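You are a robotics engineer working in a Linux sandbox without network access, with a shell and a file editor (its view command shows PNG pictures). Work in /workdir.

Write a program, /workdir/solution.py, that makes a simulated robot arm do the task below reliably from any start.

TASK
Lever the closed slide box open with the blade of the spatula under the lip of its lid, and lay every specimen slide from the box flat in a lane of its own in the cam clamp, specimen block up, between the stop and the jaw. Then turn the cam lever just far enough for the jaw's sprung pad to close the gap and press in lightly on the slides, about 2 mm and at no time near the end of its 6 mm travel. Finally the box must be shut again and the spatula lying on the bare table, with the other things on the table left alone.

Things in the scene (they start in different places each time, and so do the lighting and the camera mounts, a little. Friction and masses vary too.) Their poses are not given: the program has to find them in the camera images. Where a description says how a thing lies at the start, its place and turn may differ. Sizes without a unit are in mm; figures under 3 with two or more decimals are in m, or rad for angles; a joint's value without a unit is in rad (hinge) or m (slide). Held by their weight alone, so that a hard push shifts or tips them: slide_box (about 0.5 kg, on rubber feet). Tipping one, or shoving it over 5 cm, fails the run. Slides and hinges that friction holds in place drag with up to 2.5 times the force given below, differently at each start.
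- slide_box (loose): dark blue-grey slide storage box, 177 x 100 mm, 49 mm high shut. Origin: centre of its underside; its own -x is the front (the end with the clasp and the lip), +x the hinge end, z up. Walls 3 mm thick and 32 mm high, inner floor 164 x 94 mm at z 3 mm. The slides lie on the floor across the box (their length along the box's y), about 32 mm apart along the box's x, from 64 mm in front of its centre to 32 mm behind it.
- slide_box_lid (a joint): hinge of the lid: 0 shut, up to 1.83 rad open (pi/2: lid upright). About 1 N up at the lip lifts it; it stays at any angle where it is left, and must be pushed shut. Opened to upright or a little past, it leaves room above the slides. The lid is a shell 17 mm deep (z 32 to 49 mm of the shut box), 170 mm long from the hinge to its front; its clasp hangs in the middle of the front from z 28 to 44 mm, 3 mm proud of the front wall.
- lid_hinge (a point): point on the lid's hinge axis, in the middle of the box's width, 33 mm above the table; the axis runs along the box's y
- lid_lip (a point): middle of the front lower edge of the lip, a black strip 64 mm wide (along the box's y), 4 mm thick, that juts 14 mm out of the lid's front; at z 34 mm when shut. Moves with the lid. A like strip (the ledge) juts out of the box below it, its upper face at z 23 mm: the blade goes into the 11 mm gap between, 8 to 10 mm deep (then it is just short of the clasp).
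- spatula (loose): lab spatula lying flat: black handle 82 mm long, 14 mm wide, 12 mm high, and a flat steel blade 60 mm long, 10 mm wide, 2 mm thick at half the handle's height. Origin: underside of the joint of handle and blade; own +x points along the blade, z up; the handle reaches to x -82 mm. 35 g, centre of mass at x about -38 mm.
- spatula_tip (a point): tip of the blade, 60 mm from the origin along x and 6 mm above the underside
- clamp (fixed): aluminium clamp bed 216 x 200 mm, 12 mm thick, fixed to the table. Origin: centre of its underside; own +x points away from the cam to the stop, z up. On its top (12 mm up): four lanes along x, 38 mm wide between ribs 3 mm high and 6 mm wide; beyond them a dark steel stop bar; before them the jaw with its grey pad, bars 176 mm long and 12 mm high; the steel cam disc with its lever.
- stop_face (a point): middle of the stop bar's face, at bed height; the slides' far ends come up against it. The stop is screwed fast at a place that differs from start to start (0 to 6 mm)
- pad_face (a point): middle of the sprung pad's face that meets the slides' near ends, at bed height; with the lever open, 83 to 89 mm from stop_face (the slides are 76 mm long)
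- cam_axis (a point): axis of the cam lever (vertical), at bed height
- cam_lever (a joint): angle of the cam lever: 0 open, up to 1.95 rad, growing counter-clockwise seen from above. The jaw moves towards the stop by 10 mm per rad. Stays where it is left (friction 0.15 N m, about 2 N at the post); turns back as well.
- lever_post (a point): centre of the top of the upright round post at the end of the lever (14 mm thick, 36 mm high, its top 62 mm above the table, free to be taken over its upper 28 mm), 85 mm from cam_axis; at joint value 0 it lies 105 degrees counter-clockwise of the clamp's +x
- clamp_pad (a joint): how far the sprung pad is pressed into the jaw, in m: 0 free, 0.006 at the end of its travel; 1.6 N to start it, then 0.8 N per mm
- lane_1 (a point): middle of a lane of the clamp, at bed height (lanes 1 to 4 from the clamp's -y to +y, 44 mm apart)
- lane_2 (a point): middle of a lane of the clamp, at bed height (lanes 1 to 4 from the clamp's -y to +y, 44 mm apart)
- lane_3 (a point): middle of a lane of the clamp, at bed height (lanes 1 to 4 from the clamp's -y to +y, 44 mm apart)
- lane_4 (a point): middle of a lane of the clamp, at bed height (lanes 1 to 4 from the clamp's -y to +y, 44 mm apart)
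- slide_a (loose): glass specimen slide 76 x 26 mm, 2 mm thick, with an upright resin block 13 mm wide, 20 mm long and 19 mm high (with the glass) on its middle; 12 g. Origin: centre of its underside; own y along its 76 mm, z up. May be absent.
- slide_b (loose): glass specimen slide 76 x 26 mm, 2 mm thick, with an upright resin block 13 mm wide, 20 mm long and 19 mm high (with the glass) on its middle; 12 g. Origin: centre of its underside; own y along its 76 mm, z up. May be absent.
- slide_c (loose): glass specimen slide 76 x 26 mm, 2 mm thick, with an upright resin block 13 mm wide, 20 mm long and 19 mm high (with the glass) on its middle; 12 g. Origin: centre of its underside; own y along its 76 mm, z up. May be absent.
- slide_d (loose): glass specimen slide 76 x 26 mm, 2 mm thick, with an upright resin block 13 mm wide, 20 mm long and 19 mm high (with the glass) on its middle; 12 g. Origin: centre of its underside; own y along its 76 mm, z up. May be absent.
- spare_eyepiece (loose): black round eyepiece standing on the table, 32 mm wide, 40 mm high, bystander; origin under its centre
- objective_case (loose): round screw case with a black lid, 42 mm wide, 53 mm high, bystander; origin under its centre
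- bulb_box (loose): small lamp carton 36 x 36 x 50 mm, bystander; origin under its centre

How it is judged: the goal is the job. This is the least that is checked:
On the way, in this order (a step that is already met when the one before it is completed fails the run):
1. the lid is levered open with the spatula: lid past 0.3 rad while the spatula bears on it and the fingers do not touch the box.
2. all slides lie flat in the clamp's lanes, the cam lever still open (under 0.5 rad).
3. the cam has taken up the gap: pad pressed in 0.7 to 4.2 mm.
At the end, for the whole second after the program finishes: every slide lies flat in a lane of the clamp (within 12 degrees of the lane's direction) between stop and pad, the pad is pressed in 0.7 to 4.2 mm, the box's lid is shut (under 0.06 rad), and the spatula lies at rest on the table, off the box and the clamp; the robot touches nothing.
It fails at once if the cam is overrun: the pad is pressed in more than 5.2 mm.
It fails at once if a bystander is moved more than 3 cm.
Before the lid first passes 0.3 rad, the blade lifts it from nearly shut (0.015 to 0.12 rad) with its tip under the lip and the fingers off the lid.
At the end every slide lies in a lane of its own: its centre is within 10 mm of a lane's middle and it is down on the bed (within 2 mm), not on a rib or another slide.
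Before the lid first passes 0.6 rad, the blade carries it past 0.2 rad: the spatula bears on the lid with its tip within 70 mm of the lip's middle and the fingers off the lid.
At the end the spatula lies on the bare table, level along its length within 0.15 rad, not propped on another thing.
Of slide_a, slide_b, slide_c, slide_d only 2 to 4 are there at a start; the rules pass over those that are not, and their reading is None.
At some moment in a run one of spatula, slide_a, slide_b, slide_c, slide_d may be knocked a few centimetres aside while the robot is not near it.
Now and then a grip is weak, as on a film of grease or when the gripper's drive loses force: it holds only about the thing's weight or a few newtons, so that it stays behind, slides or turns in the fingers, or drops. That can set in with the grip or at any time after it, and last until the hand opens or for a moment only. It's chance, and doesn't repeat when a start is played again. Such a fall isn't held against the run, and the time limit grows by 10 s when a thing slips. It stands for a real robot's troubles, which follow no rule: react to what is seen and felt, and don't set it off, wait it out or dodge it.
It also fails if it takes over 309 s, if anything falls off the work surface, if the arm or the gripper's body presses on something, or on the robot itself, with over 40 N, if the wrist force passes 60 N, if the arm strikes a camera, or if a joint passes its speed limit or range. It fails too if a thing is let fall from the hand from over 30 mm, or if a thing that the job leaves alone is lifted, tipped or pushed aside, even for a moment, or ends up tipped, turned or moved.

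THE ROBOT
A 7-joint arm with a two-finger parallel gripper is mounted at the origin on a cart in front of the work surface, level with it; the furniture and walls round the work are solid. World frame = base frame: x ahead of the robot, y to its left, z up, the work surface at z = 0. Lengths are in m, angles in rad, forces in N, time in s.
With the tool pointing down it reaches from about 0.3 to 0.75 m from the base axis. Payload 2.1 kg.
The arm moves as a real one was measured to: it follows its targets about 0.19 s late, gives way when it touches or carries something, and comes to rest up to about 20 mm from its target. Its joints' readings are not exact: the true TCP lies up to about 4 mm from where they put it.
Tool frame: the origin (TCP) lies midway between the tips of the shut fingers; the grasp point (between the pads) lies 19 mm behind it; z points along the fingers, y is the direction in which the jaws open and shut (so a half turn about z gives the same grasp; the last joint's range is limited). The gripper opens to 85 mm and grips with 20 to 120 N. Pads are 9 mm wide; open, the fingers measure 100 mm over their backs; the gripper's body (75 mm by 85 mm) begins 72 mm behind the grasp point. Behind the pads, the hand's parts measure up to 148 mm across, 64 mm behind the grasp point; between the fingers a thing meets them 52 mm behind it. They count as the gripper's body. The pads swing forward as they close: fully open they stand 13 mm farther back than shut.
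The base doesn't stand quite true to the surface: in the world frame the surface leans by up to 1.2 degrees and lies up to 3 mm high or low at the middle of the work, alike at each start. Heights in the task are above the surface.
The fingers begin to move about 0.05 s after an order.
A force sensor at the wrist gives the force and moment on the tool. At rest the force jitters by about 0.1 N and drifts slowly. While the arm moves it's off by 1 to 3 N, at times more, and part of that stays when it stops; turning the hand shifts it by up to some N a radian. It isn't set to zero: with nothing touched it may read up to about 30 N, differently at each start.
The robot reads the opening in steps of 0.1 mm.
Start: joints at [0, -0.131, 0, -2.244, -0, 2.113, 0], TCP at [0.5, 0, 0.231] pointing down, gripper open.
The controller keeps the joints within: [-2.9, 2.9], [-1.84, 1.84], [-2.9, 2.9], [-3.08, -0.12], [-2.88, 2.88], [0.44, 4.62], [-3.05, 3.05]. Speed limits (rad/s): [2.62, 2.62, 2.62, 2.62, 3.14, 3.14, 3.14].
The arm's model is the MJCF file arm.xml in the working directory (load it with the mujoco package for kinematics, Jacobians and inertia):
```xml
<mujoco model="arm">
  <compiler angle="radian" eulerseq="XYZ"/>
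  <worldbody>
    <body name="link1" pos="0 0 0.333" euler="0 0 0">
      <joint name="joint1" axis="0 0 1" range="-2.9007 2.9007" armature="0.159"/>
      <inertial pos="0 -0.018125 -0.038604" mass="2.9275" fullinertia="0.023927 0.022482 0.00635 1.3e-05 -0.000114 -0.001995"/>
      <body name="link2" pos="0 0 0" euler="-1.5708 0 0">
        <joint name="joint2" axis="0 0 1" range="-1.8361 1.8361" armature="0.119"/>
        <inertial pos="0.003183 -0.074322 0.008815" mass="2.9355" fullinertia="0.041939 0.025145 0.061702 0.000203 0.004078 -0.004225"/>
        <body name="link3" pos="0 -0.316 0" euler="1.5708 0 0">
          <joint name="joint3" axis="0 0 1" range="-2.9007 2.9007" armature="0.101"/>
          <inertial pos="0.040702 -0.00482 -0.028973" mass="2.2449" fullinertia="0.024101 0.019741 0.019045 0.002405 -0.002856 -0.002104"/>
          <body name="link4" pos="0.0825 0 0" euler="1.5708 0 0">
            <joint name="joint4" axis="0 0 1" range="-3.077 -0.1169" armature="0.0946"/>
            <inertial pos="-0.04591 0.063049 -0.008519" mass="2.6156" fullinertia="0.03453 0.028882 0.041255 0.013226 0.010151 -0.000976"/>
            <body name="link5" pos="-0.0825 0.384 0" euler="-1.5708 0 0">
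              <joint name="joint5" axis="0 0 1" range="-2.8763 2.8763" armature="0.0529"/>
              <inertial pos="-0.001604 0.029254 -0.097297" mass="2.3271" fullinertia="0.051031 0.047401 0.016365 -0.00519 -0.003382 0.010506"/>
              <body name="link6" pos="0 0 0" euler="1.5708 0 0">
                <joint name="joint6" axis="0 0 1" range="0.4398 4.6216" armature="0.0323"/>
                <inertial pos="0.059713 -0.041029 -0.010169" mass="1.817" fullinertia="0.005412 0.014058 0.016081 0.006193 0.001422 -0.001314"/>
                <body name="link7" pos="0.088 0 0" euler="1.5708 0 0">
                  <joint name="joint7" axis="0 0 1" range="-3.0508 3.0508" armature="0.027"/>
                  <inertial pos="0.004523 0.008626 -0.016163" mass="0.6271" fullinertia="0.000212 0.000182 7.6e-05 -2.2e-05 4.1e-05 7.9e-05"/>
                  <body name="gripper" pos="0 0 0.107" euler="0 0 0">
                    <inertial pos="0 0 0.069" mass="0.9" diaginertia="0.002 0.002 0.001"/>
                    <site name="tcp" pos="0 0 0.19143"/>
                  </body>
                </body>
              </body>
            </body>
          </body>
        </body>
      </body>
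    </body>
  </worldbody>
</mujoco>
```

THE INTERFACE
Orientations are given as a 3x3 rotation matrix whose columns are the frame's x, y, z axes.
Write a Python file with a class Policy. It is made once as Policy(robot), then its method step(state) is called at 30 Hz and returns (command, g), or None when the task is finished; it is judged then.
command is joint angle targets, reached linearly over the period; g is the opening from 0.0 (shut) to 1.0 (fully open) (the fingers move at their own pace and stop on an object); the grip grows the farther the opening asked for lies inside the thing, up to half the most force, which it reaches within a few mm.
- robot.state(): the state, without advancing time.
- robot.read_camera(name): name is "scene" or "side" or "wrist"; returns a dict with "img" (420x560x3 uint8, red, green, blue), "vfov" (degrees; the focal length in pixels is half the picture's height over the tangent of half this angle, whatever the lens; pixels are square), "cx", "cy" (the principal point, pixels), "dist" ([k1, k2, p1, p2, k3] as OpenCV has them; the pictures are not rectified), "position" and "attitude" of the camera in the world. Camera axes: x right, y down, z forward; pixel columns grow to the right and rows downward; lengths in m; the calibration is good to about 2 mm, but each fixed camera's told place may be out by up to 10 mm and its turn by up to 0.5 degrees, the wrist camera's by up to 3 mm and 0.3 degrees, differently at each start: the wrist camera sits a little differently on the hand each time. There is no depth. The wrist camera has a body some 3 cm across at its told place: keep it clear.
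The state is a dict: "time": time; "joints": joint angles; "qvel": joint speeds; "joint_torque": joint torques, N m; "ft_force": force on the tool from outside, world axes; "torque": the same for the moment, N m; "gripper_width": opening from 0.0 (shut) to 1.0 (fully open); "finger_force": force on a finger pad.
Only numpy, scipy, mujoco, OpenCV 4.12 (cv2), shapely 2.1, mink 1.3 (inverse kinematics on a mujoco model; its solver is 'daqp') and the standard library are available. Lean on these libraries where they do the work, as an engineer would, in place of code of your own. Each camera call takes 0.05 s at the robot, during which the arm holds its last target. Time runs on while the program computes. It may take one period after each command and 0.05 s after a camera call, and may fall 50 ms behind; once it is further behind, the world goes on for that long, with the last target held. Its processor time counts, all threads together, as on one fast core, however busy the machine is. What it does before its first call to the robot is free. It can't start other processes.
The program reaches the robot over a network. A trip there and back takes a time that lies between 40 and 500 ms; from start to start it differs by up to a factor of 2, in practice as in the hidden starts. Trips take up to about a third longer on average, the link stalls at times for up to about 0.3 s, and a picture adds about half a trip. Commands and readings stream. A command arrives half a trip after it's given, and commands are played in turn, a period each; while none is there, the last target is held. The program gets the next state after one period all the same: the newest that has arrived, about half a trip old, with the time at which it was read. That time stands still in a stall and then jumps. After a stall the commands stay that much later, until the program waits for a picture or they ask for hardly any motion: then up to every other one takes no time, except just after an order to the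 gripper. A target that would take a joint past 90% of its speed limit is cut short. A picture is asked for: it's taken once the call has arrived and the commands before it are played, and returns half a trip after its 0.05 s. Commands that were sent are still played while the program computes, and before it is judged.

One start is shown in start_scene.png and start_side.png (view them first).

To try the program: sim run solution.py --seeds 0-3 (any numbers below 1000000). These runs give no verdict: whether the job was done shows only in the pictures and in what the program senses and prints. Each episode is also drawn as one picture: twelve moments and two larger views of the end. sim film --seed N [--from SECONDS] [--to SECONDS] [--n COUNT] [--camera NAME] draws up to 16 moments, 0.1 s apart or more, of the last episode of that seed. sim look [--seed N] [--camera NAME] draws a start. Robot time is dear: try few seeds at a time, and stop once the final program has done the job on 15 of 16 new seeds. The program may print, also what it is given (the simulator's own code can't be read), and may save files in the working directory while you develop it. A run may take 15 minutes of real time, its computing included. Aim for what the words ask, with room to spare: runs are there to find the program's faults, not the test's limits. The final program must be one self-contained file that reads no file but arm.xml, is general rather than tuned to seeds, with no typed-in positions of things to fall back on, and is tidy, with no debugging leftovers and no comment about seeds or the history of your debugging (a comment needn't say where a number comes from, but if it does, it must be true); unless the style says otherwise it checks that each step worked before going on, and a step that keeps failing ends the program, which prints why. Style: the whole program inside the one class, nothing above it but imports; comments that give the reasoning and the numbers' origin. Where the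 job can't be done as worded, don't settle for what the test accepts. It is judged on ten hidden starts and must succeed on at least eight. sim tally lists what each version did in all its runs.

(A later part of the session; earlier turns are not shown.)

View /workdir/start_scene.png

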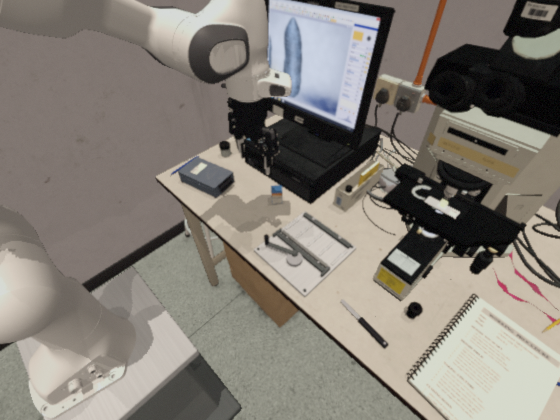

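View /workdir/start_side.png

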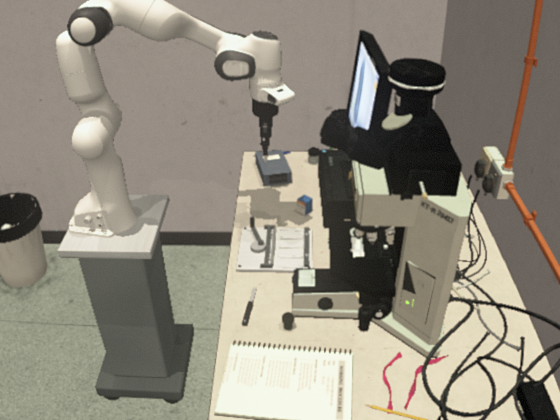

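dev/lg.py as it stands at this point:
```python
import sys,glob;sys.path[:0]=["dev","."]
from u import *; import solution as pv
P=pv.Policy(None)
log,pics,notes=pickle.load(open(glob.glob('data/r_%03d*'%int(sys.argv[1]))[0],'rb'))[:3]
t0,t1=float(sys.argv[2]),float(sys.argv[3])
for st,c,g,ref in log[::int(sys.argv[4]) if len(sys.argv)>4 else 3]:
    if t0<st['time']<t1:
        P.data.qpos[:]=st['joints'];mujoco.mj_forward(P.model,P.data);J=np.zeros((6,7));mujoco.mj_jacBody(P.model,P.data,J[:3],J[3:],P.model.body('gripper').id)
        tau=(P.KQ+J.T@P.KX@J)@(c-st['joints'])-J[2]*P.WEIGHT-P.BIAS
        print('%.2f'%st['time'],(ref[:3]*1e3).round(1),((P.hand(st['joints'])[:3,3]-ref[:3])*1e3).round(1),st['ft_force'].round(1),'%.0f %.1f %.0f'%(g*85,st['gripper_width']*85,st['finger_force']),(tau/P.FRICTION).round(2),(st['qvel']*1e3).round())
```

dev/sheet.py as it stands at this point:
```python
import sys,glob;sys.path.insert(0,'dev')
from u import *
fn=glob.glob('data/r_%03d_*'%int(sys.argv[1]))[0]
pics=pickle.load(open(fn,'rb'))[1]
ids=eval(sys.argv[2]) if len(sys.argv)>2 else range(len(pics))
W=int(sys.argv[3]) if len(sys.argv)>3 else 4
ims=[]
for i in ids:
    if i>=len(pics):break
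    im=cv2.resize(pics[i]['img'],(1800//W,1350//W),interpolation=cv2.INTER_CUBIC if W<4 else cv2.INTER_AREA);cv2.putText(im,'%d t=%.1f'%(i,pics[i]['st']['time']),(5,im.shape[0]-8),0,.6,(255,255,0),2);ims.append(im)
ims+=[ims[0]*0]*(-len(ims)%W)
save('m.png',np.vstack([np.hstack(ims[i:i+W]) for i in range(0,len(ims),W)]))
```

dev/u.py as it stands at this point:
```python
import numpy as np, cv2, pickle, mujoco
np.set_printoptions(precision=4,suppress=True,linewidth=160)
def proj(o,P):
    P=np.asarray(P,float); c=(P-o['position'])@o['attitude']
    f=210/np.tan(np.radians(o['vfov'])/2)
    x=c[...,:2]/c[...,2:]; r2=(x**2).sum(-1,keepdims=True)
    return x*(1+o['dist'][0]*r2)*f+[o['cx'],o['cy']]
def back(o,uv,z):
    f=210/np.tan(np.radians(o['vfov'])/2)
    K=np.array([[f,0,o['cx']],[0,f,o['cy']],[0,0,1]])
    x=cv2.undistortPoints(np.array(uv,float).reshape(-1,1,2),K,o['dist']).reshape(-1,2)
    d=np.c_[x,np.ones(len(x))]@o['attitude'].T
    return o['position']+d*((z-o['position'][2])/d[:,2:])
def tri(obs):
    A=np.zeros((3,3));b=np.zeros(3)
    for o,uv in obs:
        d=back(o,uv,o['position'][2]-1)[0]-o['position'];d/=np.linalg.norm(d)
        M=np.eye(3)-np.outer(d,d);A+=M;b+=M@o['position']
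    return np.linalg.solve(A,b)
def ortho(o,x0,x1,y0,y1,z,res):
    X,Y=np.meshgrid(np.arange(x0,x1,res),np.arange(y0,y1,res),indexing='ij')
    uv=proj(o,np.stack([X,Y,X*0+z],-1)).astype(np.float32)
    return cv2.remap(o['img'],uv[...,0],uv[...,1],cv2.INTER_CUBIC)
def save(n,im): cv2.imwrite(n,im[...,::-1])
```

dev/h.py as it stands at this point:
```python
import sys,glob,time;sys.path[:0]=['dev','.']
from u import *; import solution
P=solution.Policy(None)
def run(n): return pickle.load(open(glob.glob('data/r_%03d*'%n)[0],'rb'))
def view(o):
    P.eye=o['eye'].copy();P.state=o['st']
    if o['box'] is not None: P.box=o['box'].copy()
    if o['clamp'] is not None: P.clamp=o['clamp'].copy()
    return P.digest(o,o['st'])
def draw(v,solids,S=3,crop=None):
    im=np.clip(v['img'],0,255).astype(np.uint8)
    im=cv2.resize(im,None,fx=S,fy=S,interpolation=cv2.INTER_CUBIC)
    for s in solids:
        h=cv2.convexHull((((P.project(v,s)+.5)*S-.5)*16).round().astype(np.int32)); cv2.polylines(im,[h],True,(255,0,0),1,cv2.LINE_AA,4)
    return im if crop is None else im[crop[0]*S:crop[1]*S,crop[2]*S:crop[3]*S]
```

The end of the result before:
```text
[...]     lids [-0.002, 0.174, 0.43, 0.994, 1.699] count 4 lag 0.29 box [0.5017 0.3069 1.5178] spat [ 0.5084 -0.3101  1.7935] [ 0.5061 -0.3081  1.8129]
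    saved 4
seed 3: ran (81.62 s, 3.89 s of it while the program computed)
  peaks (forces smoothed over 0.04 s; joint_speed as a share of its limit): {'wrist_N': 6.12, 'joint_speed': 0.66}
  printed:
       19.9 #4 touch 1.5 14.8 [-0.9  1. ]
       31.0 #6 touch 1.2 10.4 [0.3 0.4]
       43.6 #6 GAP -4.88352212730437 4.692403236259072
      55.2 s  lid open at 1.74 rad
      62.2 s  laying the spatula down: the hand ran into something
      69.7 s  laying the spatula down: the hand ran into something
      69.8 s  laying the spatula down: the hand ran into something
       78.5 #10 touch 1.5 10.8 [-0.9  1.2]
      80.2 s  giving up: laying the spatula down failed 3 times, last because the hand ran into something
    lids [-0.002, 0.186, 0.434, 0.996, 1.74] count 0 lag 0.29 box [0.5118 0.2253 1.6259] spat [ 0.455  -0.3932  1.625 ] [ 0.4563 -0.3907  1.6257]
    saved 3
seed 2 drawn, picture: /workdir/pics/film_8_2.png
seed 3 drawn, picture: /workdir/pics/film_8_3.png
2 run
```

```bash
cd /workdir; python dev/lg.py 3 59 63 2 | cut -c1-85; python dev/lg.py 3 68.5 70.2 1| cut -c1-85; python dev/sheet.py 4 '[11,12,13,14,23,25,27,31,37]' 3
```

View /workdir/m.png

```text
59.08 [ 457.9 -420.7   22.5] [0.4 0.9 1.8] [ 5.1 -1.3  0.4] 0 9.9 62 [-0.23  2.08 -1.
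59.14 [ 457.9 -420.7   22.5] [0.5 0.9 1.6] [ 5.  -1.1  0.2] 0 9.9 62 [-0.23  2.02 -1.
59.21 [ 457.9 -420.7   22.5] [0.4 1.  1.1] [ 5.1 -1.5  0. ] 0 9.9 62 [-0.24  1.86 -1.
59.27 [ 457.9 -420.7   22.5] [0.3 1.  0.5] [ 5.1 -1.1  0.1] 0 9.9 62 [-0.23  1.71 -1.
59.33 [ 457.9 -420.7   22.5] [ 0.3  1.1 -0.1] [ 4.9 -1.3  0.1] 0 9.9 62 [-0.23  1.53 
59.38 [ 457.9 -420.7   22.5] [ 0.2  1.  -0.6] [ 4.9 -1.4  0.1] 0 9.9 62 [-0.22  1.37 
59.48 [ 457.9 -420.7   22.5] [ 0.2  0.9 -1.5] [ 4.8 -1.4  0. ] 0 9.9 62 [-0.2   1.1  
59.52 [ 457.9 -420.7   22.5] [ 0.2  0.9 -1.9] [ 4.8 -1.6  0.1] 0 9.9 62 [-0.18  1.   
59.61 [ 457.9 -420.7   22.5] [ 0.2  0.7 -2.3] [ 5.1 -1.4  0.2] 0 9.9 62 [-0.17  0.87 
59.65 [ 457.9 -420.7   22.5] [ 0.3  0.7 -2.4] [ 5.  -1.4  0.3] 0 9.9 62 [-0.17  0.85 
59.73 [ 457.9 -420.7   22.5] [ 0.4  0.6 -2.4] [ 4.8 -1.2  0.3] 0 9.9 62 [-0.16 -1.83 
59.78 [ 457.9 -420.7   22.5] [ 0.4  0.6 -2.3] [ 4.9 -1.2  0.2] 0 9.9 62 [-0.17 -1.81 
59.87 [ 457.9 -420.7   22.5] [ 0.5  0.5 -2.2] [ 4.8 -1.3  0.3] 0 9.9 62 [-0.16 -1.79 
59.93 [ 457.9 -420.7   22.5] [ 0.5  0.5 -2.2] [ 4.9 -1.2  0.4] 0 9.9 62 [-0.16 -1.78 
60.01 [ 457.9 -420.7   22.5] [ 0.3  0.4 -2. ] [ 4.8 -1.3  0.2] 0 9.9 62 [-0.12 -1.72 
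60.08 [ 457.9 -420.7   22.5] [ 0.1  0.3 -1.6] [ 4.9 -1.3  0.2] 0 9.9 62 [-0.08 -1.6  
60.12 [ 457.9 -420.7   22.5] [ 0.   0.3 -1.3] [ 5.  -1.2  0.1] 0 9.9 62 [-0.05 -1.52 
60.20 [ 457.9 -420.7   22.5] [-0.1  0.2 -0.8] [ 4.9 -1.2  0.1] 0 9.9 62 [-0.01 -1.37 
60.27 [ 457.9 -420.7   22.5] [-0.2  0.3 -0.5] [ 4.9 -1.  -0.2] 0 9.9 62 [-0.01 -1.29 
60.33 [ 457.9 -420.7   22.5] [-0.2  0.3 -0.4] [ 5.  -1.1 -0.2] 0 9.9 62 [-0.01 -1.26 
60.40 [ 457.9 -420.7   22.5] [-0.3  0.3 -0.4] [ 4.9 -1.2 -0.2] 0 9.9 62 [-0.01 -1.3  
60.48 [ 457.9 -420.7   22.5] [-0.3  0.4 -0.4] [ 4.8 -1.2 -0.2] 0 9.9 62 [-0.01 -1.31 
60.54 [ 457.9 -420.7   22.5] [-0.4  0.4 -0.5] [ 4.9 -1.2 -0. ] 0 9.9 62 [-0.01 -1.33 
60.61 [ 457.9 -420.7   22.5] [-0.4  0.4 -0.5] [ 5.  -1.1 -0.1] 0 9.9 62 [-0.01 -1.33 
60.67 [ 457.9 -420.7   22.5] [-0.4  0.4 -0.5] [ 5.1 -1.2 -0.2] 0 9.9 62 [-0.   -1.33 
60.72 [ 457.9 -420.7   22.5] [-0.4  0.4 -0.5] [ 4.9 -1.2 -0.2] 0 9.9 62 [ 0.   -1.33 
60.81 [ 457.9 -420.7   22.5] [-0.4  0.4 -0.5] [ 5.  -1.2 -0.1] 0 9.9 62 [ 0.02 -1.32 
60.88 [ 457.9 -420.7   21.9] [-0.4  0.3  0.2] [ 4.9 -1.2  0. ] 0 9.9 62 [ 0.01  2.08 
60.93 [ 457.9 -420.7   20.5] [-0.4  0.3  1.6] [ 5.  -1.2  0. ] 0 9.9 62 [ 0.02  1.81 
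60.99 [ 457.9 -420.7   19.2] [-0.5  0.3  2.9] [ 4.9 -1.1  0. ] 0 9.9 62 [ 0.03  2.19 
61.05 [ 457.9 -420.7   17.9] [-0.4  0.3  4.2] [ 5.  -1.1  0. ] 0 9.9 62 [ 0.02  2.57 
61.13 [ 457.9 -420.7   16.5] [-0.5  0.4  5.2] [ 4.7 -1.1  0.6] 0 9.9 62 [ 0.02  2.85 
61.21 [ 457.9 -420.7   15.2] [-0.5  0.3  5.4] [ 4.9 -1.4 -0.1] 0 9.9 62 [ 0.03  2.9  
61.25 [ 457.9 -420.7   13.9] [-0.4  0.3  6. ] [ 4.8 -1.3  0.1] 0 9.9 62 [ 0.02  3.08 
61.34 [ 457.9 -420.7   12.5] [-0.3  0.2  5.8] [ 5.  -1.5  0.4] 0 9.9 62 [ 0.02  3.01 
61.35 [ 457.9 -420.7   11.2] [-0.3  0.2  6.9] [ 4.8 -1.3  0.3] 0 9.9 62 [ 0.03  3.35 
61.35 [ 457.9 -420.7    9.9] [-0.3  0.2  8.3] [ 4.8 -1.3  0.3] 0 9.9 62 [ 0.03  3.73 
61.54 [ 457.9 -420.7    8.5] [-0.3  0.2  5.8] [ 4.8 -1.7  0.3] 0 9.9 62 [ 0.02  3.04 
61.59 [ 457.9 -420.7    7.2] [-0.3  0.2  6.2] [ 5.2 -1.2  0.3] 0 9.9 62 [ 0.02  3.15 
61.67 [ 457.9 -420.7    5.9] [-0.3  0.2  6.5] [ 5.2 -1.   0.2] 0 9.9 62 [ 0.02  3.23 
61.74 [ 457.9 -420.7    4.5] [-0.2  0.1  7.2] [ 5.2 -1.1  0.2] 0 9.9 62 [ 0.02  3.43 
61.81 [ 457.9 -420.7    3.2] [-0.1  0.1  8. ] [ 5.  -1.   0.2] 0 9.9 62 [ 0.02  3.64 
61.88 [ 457.9 -420.7    1.9] [-0.1  0.   8.5] [ 5.1 -1.1  0.1] 0 9.9 62 [ 0.03  3.82 
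61.94 [ 457.9 -420.7    0.5] [-0.1  0.   8.9] [ 5.2 -1.   0.2] 0 9.9 62 [ 0.03  3.92 
62.00 [ 457.9 -420.7   -0.8] [-0.1  0.   9.2] [ 5.3 -1.1 -0.1] 0 9.9 62 [ 0.03  4.01 
62.07 [ 457.9 -420.7   -2.1] [-0.2  0.1  9.2] [ 5.  -1.3  0.2] 0 9.9 62 [ 0.03  4.   
62.12 [ 457.9 -420.7   -3.5] [-0.2  0.1  9.2] [ 4.8 -1.6  0.1] 0 9.9 62 [ 0.02  4.02 
62.18 [ 457.8 -420.6    5.2] [ 0.1 -0.1 -0.2] [ 5.6 -1.6  1.4] 0 9.9 62 [-0.8  -1.92 
62.27 [ 457.8 -420.6    6.6] [ 0.5 -0.5 -1.5] [4.2 0.  4.4] 0 9.9 63 [-0.86 -3.62  1.
62.34 [ 457.8 -420.6    9.8] [ 0.5 -0.5 -4.8] [ 4.4 -0.3  3.8] 0 9.9 63 [-0.86 -5.78 
62.41 [ 457.8 -420.6   15.3] [  0.5  -0.5 -10.3] [ 4.2 -0.1  4.5] 0 9.9 63 [-0.85 -8.
62.47 [ 457.8 -420.6   23.3] [  0.4  -0.4 -18.3] [4.  0.1 5.3] 0 9.9 63 [ -0.83 -11.5
62.53 [ 457.8 -420.6   33.6] [  0.4  -0.4 -28.6] [3.8 0.4 6.1] 0 9.9 63 [ -0.82 -15.0
62.58 [ 457.8 -420.6   46. ] [  0.5  -0.5 -40.9] [ 4.9 -1.5  0.5] 0 9.9 62 [ -0.8  -1
62.67 [ 457.8 -420.6   59.9] [  0.5  -0.2 -53.9] [ 5.1 -1.2 -0.6] 0 9.9 62 [ -0.83 -2
62.74 [ 457.8 -420.7   74.9] [  0.5   0.1 -66.3] [ 5.1 -1.1 -1.4] 0 9.9 62 [ -0.87 -2
62.80 [ 457.9 -420.7   90.1] [  0.6   0.2 -77.5] [ 5.3 -1.1 -1. ] 0 9.9 62 [ -0.88 -2
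62.88 [ 457.9 -420.7  105.1] [  0.9   0.1 -84.5] [ 5.  -0.4 -0.2] 0 9.9 62 [ -0.89 -2
62.94 [ 457.9 -420.7  119. ] [  1.1  -0.1 -88.9] [ 5.2 -0.3 -0.7] 0 9.9 62 [ -0.87 -2
62.98 [ 457.9 -420.7  131.4] [  1.2  -0.2 -94.2] [ 4.3 -0.8  0.6] 0 9.9 62 [ -0.85 -2
68.54 [ 457.9 -420.7   19.2] [-0.2  1.   9.5] [ 4.6 -1.  -0. ] 0 9.9 62 [-1.05  4.08 
68.58 [ 457.9 -420.7   18.5] [-0.2  1.   9.5] [ 4.8 -0.9  0.1] 0 9.9 62 [-1.05  4.08 
68.61 [ 457.9 -420.7   17.9] [-0.2  1.   9.6] [ 4.8 -1.  -0.1] 0 9.9 62 [-1.05  4.09 
68.64 [ 457.9 -420.7   17.2] [-0.2  1.   9.6] [ 4.7 -0.8 -0.2] 0 9.9 62 [-1.05  4.09 
68.67 [ 457.9 -420.7   16.5] [-0.1  0.9  9.6] [ 4.9 -1.1 -0.2] 0 9.9 62 [-1.06  4.1  
68.71 [ 457.9 -420.7   15.9] [-0.1  0.8  9.7] [ 4.7 -1.1 -0.2] 0 9.9 62 [-1.05  4.12 
68.74 [ 457.9 -420.7   15.2] [-0.   0.8  9.7] [ 5.1 -1.  -0.3] 0 9.9 62 [-1.05  4.12 
68.77 [ 457.9 -420.7   14.5] [0.  0.8 9.9] [ 5.  -1.   0.1] 0 9.9 62 [-1.06  4.17  0.
68.80 [ 457.9 -420.7   13.9] [0.1 0.8 9.9] [ 5.1 -1.   0.3] 0 9.9 62 [-1.06  4.18  0.
68.84 [ 457.9 -420.7   13.2] [0.1 0.7 9.8] [ 5.3 -1.3  0.2] 0 9.9 62 [-1.06  4.15  0.
68.86 [ 457.9 -420.7   12.5] [ 0.1  0.7 10.1] [ 5.2 -1.2  0.3] 0 9.9 62 [-1.06  4.24 
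68.91 [ 457.9 -420.7   11.9] [0.2 0.7 9.8] [ 5.  -1.3 -0.2] 0 9.9 62 [-1.06  4.15  0.
68.94 [ 457.9 -420.7   11.2] [0.2 0.7 9.8] [ 4.8 -1.6  0.3] 0 9.9 62 [-1.06  4.15  0.
68.97 [ 457.9 -420.7   10.5] [0.2 0.7 9.9] [ 4.7 -1.2  0. ] 0 9.9 62 [-1.06  4.19  0.
68.99 [ 457.9 -420.7    9.9] [ 0.2  0.7 10.1] [ 4.8 -1.1  0. ] 0 9.9 62 [-1.06  4.24 
69.03 [ 457.9 -420.7    9.2] [ 0.2  0.7 10.1] [ 5.  -1.3  0.1] 0 9.9 62 [-1.06  4.24 
69.08 [ 457.9 -420.7    8.5] [0.2 0.7 9.8] [ 5.3 -1.4  0.2] 0 9.9 62 [-1.06  4.15  0.
69.11 [ 457.9 -420.7    7.9] [0.2 0.7 9.7] [ 5.3 -1.6  0.6] 0 9.9 62 [-1.06  4.15  0.
69.14 [ 457.9 -420.7    7.2] [0.2 0.7 9.7] [ 5.4 -1.4  0.3] 0 9.9 62 [-1.06  4.15  0.
69.17 [ 457.9 -420.7    6.5] [0.2 0.7 9.7] [ 5.2 -1.5 -0.1] 0 9.9 62 [-1.06  4.14  0.
69.21 [ 457.9 -420.7    5.9] [0.2 0.7 9.7] [ 5.1 -1.4 -0.2] 0 9.9 62 [-1.05  4.14  0.
69.24 [ 457.9 -420.7    5.2] [0.2 0.7 9.7] [ 5.2 -1.5  0.3] 0 9.9 62 [-1.06  4.15  0.
69.28 [ 457.9 -420.7    4.5] [0.2 0.7 9.7] [ 5.2 -1.1  0.1] 0 9.9 62 [-1.06  4.14  0.
69.31 [ 457.9 -420.7    3.9] [0.2 0.7 9.7] [ 5.1 -1.3 -0.1] 0 9.9 62 [-1.06  4.15  0.
69.34 [ 457.9 -420.7    3.2] [0.2 0.7 9.7] [ 5.1 -1.4  0. ] 0 9.9 62 [-1.06  4.15  0.
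69.38 [ 457.9 -420.7    2.5] [0.2 0.7 9.7] [ 5.  -1.   0.2] 0 9.9 62 [-1.06  4.15  0.
69.41 [ 457.9 -420.7    1.9] [0.2 0.7 9.7] [ 5.1 -1.   0.4] 0 9.9 62 [-1.06  4.16  0.
69.44 [ 457.9 -420.7    1.2] [0.2 0.7 9.8] [ 5.  -0.9  0.3] 0 9.9 62 [-1.05  4.16  0.
69.47 [ 457.9 -420.7    0.5] [0.2 0.7 9.8] [ 5.1 -0.8 -0.1] 0 9.9 62 [-1.06  4.16  0.
69.51 [ 457.9 -420.7   -0.1] [0.2 0.7 9.7] [ 4.9 -0.8  0.1] 0 9.9 62 [-1.06  4.15  0.
69.54 [ 457.9 -420.7   -0.8] [0.2 0.7 9.8] [ 4.9 -1.1 -0. ] 0 9.9 62 [-1.06  4.16  0.
69.58 [ 457.9 -420.7   -1.5] [0.2 0.7 9.8] [ 4.6 -1.2  0.1] 0 9.9 62 [-1.06  4.17  0.
69.61 [ 457.9 -420.7   -2.1] [0.2 0.7 9.8] [ 4.9 -1.2  0.3] 0 9.9 62 [-1.06  4.17  0.
69.64 [ 457.9 -420.7   -2.8] [0.2 0.7 9.8] [ 4.8 -1.4  0.3] 0 9.9 62 [-1.06  4.16  0.
69.67 [ 457.9 -420.7   -3.5] [0.2 0.7 9.8] [ 4.8 -1.4  0.1] 0 9.9 62 [-1.06  4.18  0.
69.71 [ 457.9 -420.7   -4.1] [0.2 0.7 9.8] [ 5.  -1.1  0.1] 0 9.9 62 [-1.06  4.17  0.
69.74 [ 458.2 -420.     5.1] [ 0.  0. -0.] [ 1.5  3.4 19.4] 0 9.9 65 [ 1.41 -0.12 -1.
69.78 [ 458.4 -420.3    5.2] [ 0.  0. -0.] [ 4.9 -1.1  0.8] 0 9.9 62 [ 1.43 -0.12 -1.
69.81 [ 458.4 -420.3    5.3] [ 0.1 -0.1 -0.3] [3.2 0.5 7.5] 0 9.9 63 [ 0.59 -1.96 -1.
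69.84 [ 458.4 -420.3    5.8] [ 0.3 -0.2 -0.7] [ 4.1 -0.3  4.1] 0 9.9 63 [ 0.96 -2.75 
69.88 [ 458.4 -420.3    6.7] [ 0.3 -0.2 -1.6] [ 4.3 -0.4  3.4] 0 9.9 63 [ 0.96 -3.65 
69.91 [ 458.4 -420.3    8. ] [ 0.3 -0.2 -3. ] [ 4.2 -0.4  3.4] 0 9.9 63 [ 0.95 -4.67 
69.94 [ 458.4 -420.3    9.9] [ 0.3 -0.2 -4.8] [ 4.1 -0.2  4. ] 0 9.9 63 [ 0.94 -5.81 
69.97 [ 458.4 -420.3   12.3] [ 0.3 -0.2 -7.3] [ 4.1 -0.2  4.3] 0 9.9 63 [ 0.94 -7.07 
70.01 [ 458.4 -420.3   15.4] [  0.3  -0.2 -10.4] [4.  0.  4.8] 0 9.9 63 [ 0.92 -8.46 
70.04 [ 458.4 -420.3   19.1] [  0.3  -0.2 -14.1] [3.8 0.1 5.1] 0 9.9 63 [ 0.9  -9.96 
70.08 [ 458.4 -420.3   23.4] [  0.3  -0.1 -18.4] [3.7 0.2 5.6] 0 9.9 63 [  0.89 -11.5
70.08 [ 458.3 -420.3   28.3] [  0.3  -0.1 -23.3] [3.7 0.2 5.6] 0 9.9 63 [  0.86 -13.2
70.12 [ 458.3 -420.4   33.7] [  0.3  -0.1 -28.7] [3.6 0.2 6.1] 0 9.9 63 [  0.84 -15.0
70.17 [ 458.3 -420.4   39.7] [  0.4  -0.1 -34.7] [3.5 0.4 6.5] 0 9.9 63 [ -0.97 -16.9
```

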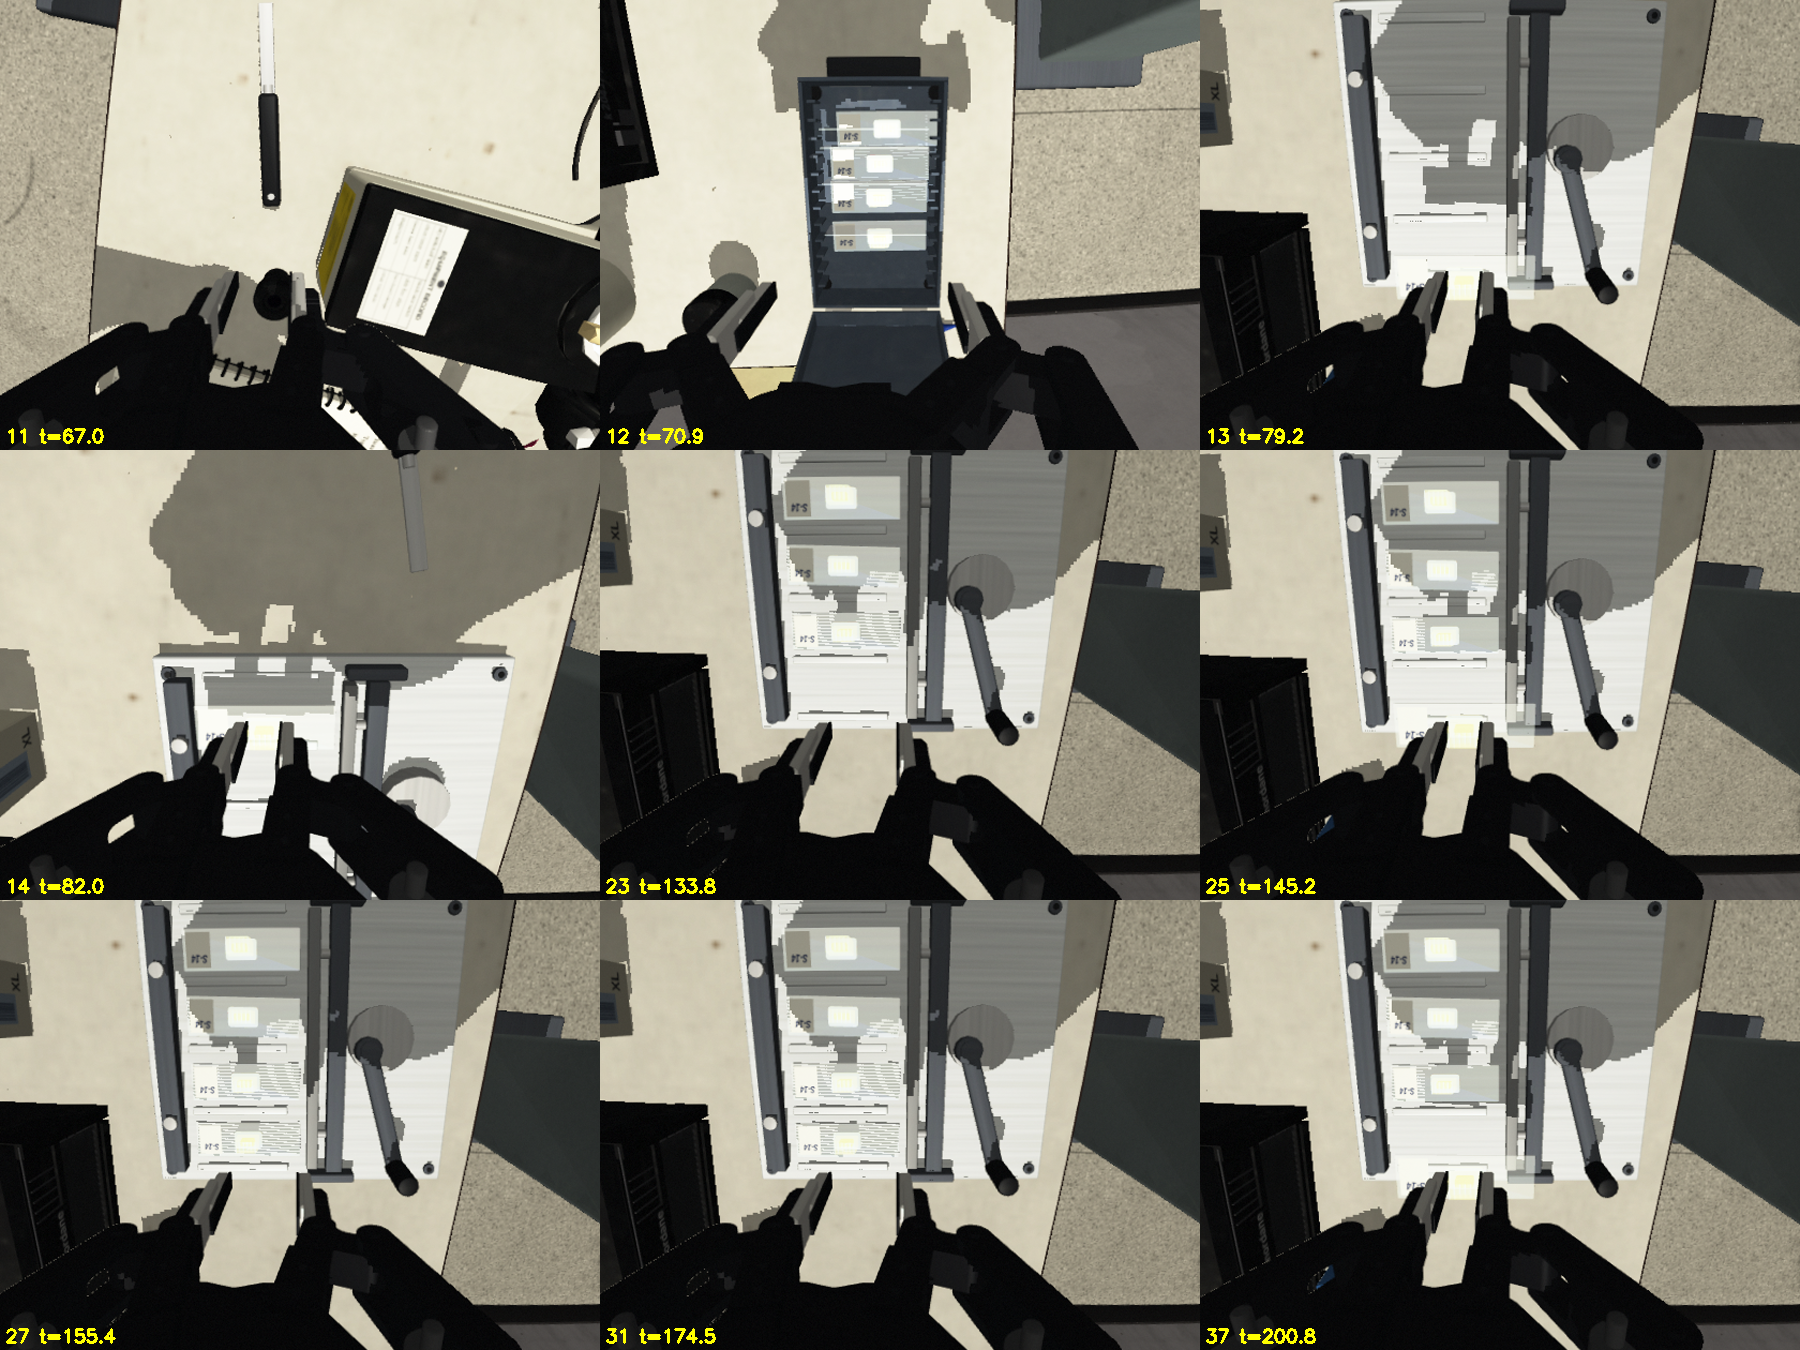

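```bash
cd /workdir; python - <<'E'
import sys,glob;sys.path.insert(0,'dev')
from u import *
log,pics,notes=pickle.load(open(glob.glob('data/r_004*')[0],'rb'))
im=pics[27]['img'][10:265,150:310];f=im.astype(np.float32)
z=lambda a:cv2.resize(a,None,fx=5,fy=5,interpolation=cv2.INTER_CUBIC)
ch=np.clip(128+(f-f.mean(2,keepdims=True))*8,0,255).astype(np.uint8)
save('m.png',np.hstack([z(im),z(ch)]))
print(pics[27]['img'][224,185:290:3].tolist())
print(pics[27]['img'][44,175:290:3].tolist())
E
```

View /workdir/m.png

```text
[[238, 240, 233], [248, 248, 239], [247, 247, 238], [247, 247, 238], [247, 247, 238], [247, 248, 238], [247, 248, 238], [240, 240, 230], [197, 201, 193], [198, 202, 194], [198, 203, 194], [198, 201, 192], [246, 248, 236], [247, 248, 226], [247, 247, 199], [247, 247, 201], [247, 248, 203], [248, 248, 202], [245, 247, 234], [239, 244, 235], [239, 240, 233], [240, 241, 234], [195, 198, 186], [196, 200, 188], [195, 199, 187], [195, 198, 186], [196, 198, 187], [196, 199, 188], [192, 196, 185], [191, 194, 183], [192, 195, 185], [238, 240, 234], [230, 230, 225], [230, 230, 226], [174, 173, 164]]
[[148, 147, 132], [148, 146, 131], [147, 145, 131], [147, 145, 131], [147, 146, 130], [147, 145, 131], [150, 146, 132], [181, 184, 176], [193, 196, 190], [189, 194, 187], [191, 195, 187], [189, 194, 189], [244, 248, 239], [244, 248, 240], [247, 249, 219], [247, 249, 219], [247, 250, 236], [247, 250, 229], [247, 249, 213], [245, 248, 236], [244, 246, 232], [236, 241, 233], [190, 193, 182], [191, 194, 183], [189, 192, 182], [191, 194, 183], [190, 192, 183], [189, 191, 182], [192, 193, 183], [190, 192, 182], [189, 191, 182], [191, 192, 183], [190, 192, 183], [191, 192, 182], [190, 192, 183], [129, 128, 123], [117, 118, 113], [102, 102, 99], [70, 71, 67]]
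```

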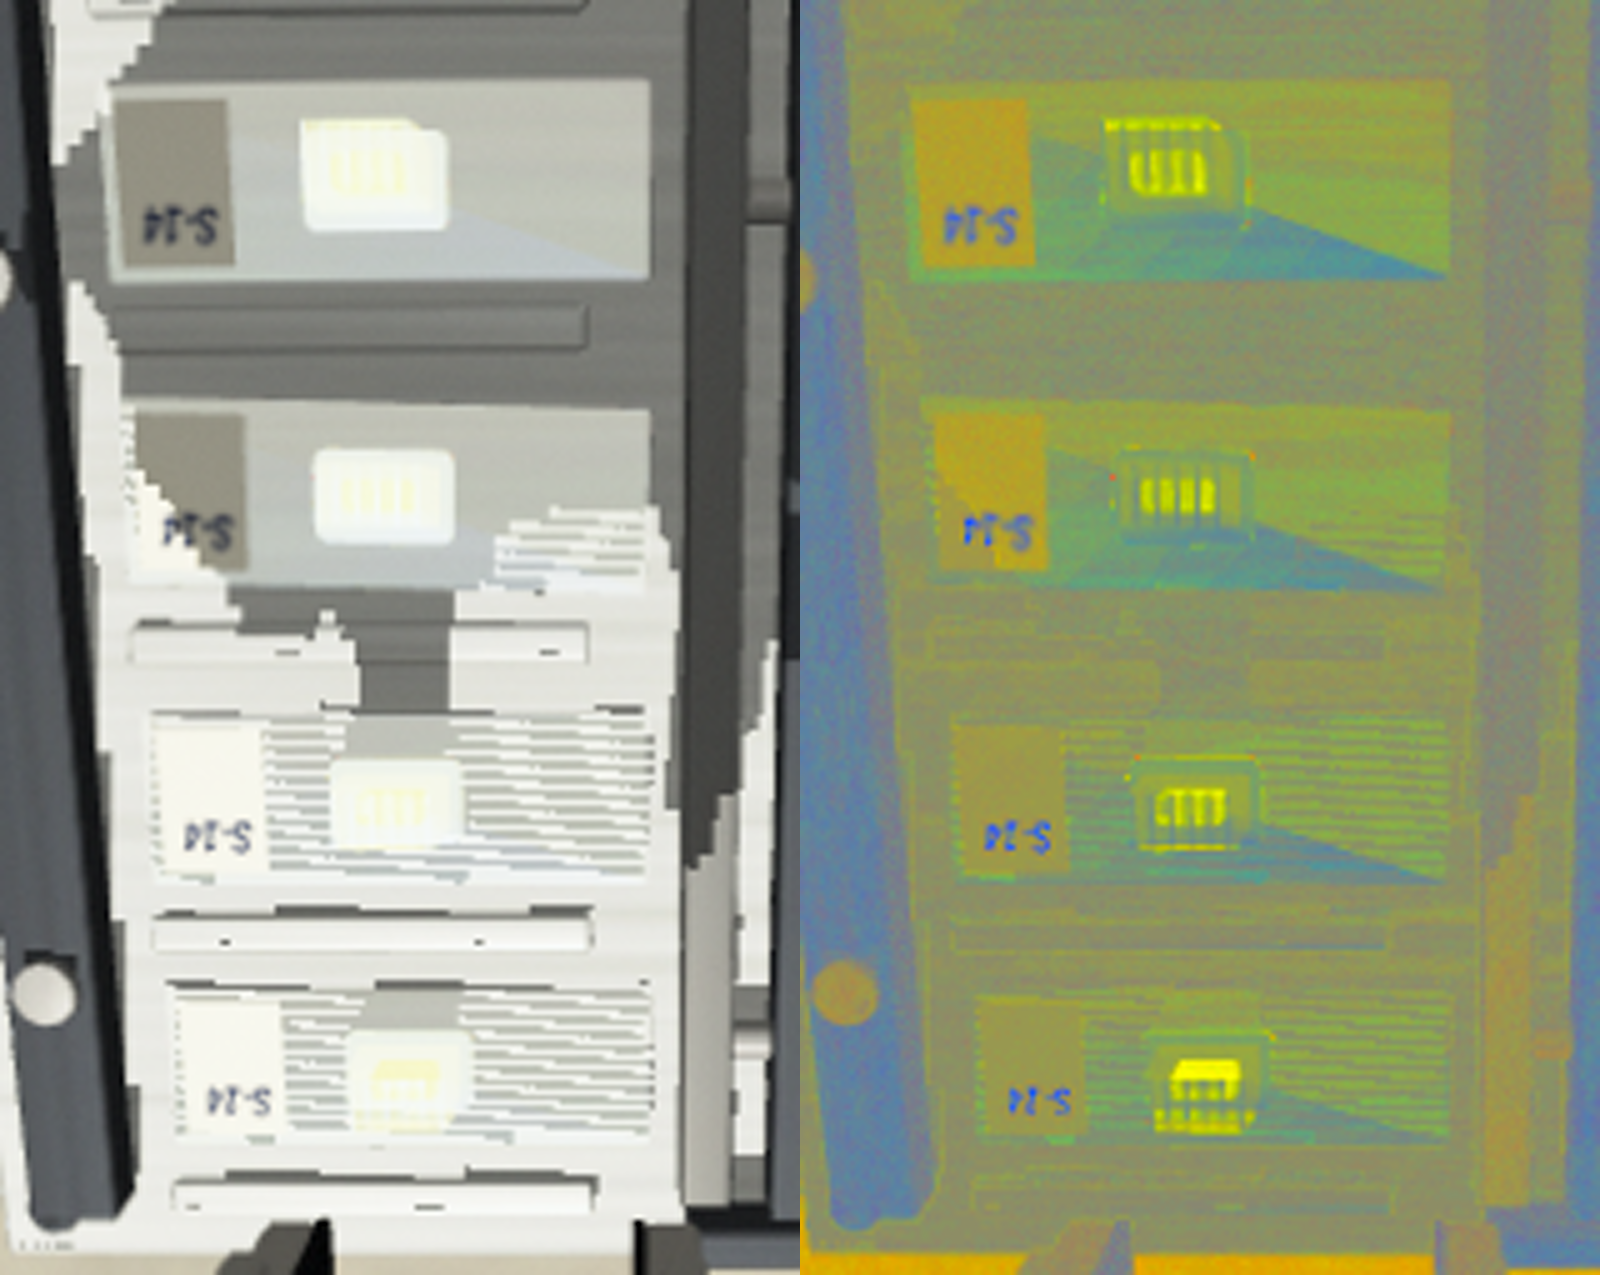

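```bash
cd /workdir; cat > dev/t5.py <<'E'
from h import *
rows=[]
for n,i in ((0,22),(0,21),(2,18),(2,24),(2,22),(4,12),(4,25)):
    v=view(run(n)[1][i]);img=v['img']
    c=cv2.GaussianBlur(img[...,2]-img[...,:2].mean(2),(0,0),.7);g=img.mean(2);k=np.ones((9,9))
    ink=np.minimum(cv2.morphologyEx(c,cv2.MORPH_TOPHAT,k),cv2.morphologyEx(g,cv2.MORPH_BLACKHAT,k)/3)
    size=int(.013*v['K'][0,0]/v['p'][2])|1
    yel=cv2.morphologyEx(-c,cv2.MORPH_TOPHAT,np.ones((size,size)))*(img[...,1]>.95*np.percentile(img[...,1],99.9))
    for s in P.find_slides(v)[:2]:
        if np.sin(s[3])<0:s[3]+=np.pi
        out=[]
        for m,z,sc in ((img,2,1),(ink,2,12),(yel,10,8)):
            G=np.stack(np.broadcast_arrays(np.arange(-16,16,.2)[:,None],np.arange(-42,42,.2)[None],z),-1)/1000
            a=P.sample(m,P.project(v,P.place(P.frame(s),G)),cv2.INTER_CUBIC)*sc
            if a.ndim==2:
                w=np.clip(a,0,None)*((abs(G[...,0])<.011)&((G[...,1]<-.018)&(G[...,1]>-.036) if z==2 else abs(G[...,1])<.01));print((G*w[...,None]**2).sum((0,1))[:2]/(w**2).sum()*1e3,'%.1f'%(cv2.GaussianBlur(w,(0,0),10).max()/sc),end=' | ')
                a=np.dstack([a]*3)
            out.append(np.clip(a,0,255).astype(np.uint8))
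        print(n,i,P.local(s,v['p']));rows.append(np.hstack(out))
save('m.png',np.vstack(rows))
E
python dev/t5.py
```

View /workdir/m.png

```text
[  4.9775 -28.7143] 6.5 | [-0.6028 -0.628 ] 8.1 | 0 22 [-0.0926  0.0142  0.2663]
[  5.0839 -28.3936] 10.7 | [-0.904   0.1845] 1.2 | 0 22 [0.0049 0.0139 0.2663]
[  4.2179 -26.6901] 4.8 | [ 0.2437 -1.0728] 4.6 | 0 21 [-0.0911  0.0157  0.3662]
[  4.8981 -28.2793] 10.3 | [-0.3622 -0.0304] 1.2 | 0 21 [0.006  0.0154 0.3662]
[  5.5262 -28.9584] 3.2 | [3.2041 0.1284] 4.9 | 2 18 [-0.0876  0.0211  0.2566]
[  5.2142 -29.6843] 2.4 | [ 1.8578 -0.6011] 2.8 | 2 18 [-0.0333  0.0358  0.2566]
[  4.6381 -29.0464] 5.3 | [-0.2685  0.3593] 7.0 | 2 24 [0.0478 0.0458 0.2418]
[  4.6398 -28.984 ] 6.3 | [0.751  0.0983] 10.0 | 2 22 [-0.0757  0.0236  0.2438]
[  4.7693 -28.3137] 11.1 | [-0.4373 -0.2067] 10.7 | 4 12 [-0.0871  0.0145  0.2778]
[  3.2095 -28.2138] 10.9 | [-3.8192  0.4655] 4.1 | 4 12 [-0.0305  0.0122  0.2778]
[  5.0034 -28.0692] 9.4 | [-0.799   0.1058] 10.2 | 4 25 [0.0465 0.0356 0.2478]
[  4.8244 -28.3632] 6.5 | [-0.1882  0.8135] 10.5 | 4 25 [0.0031 0.0357 0.2478]
```

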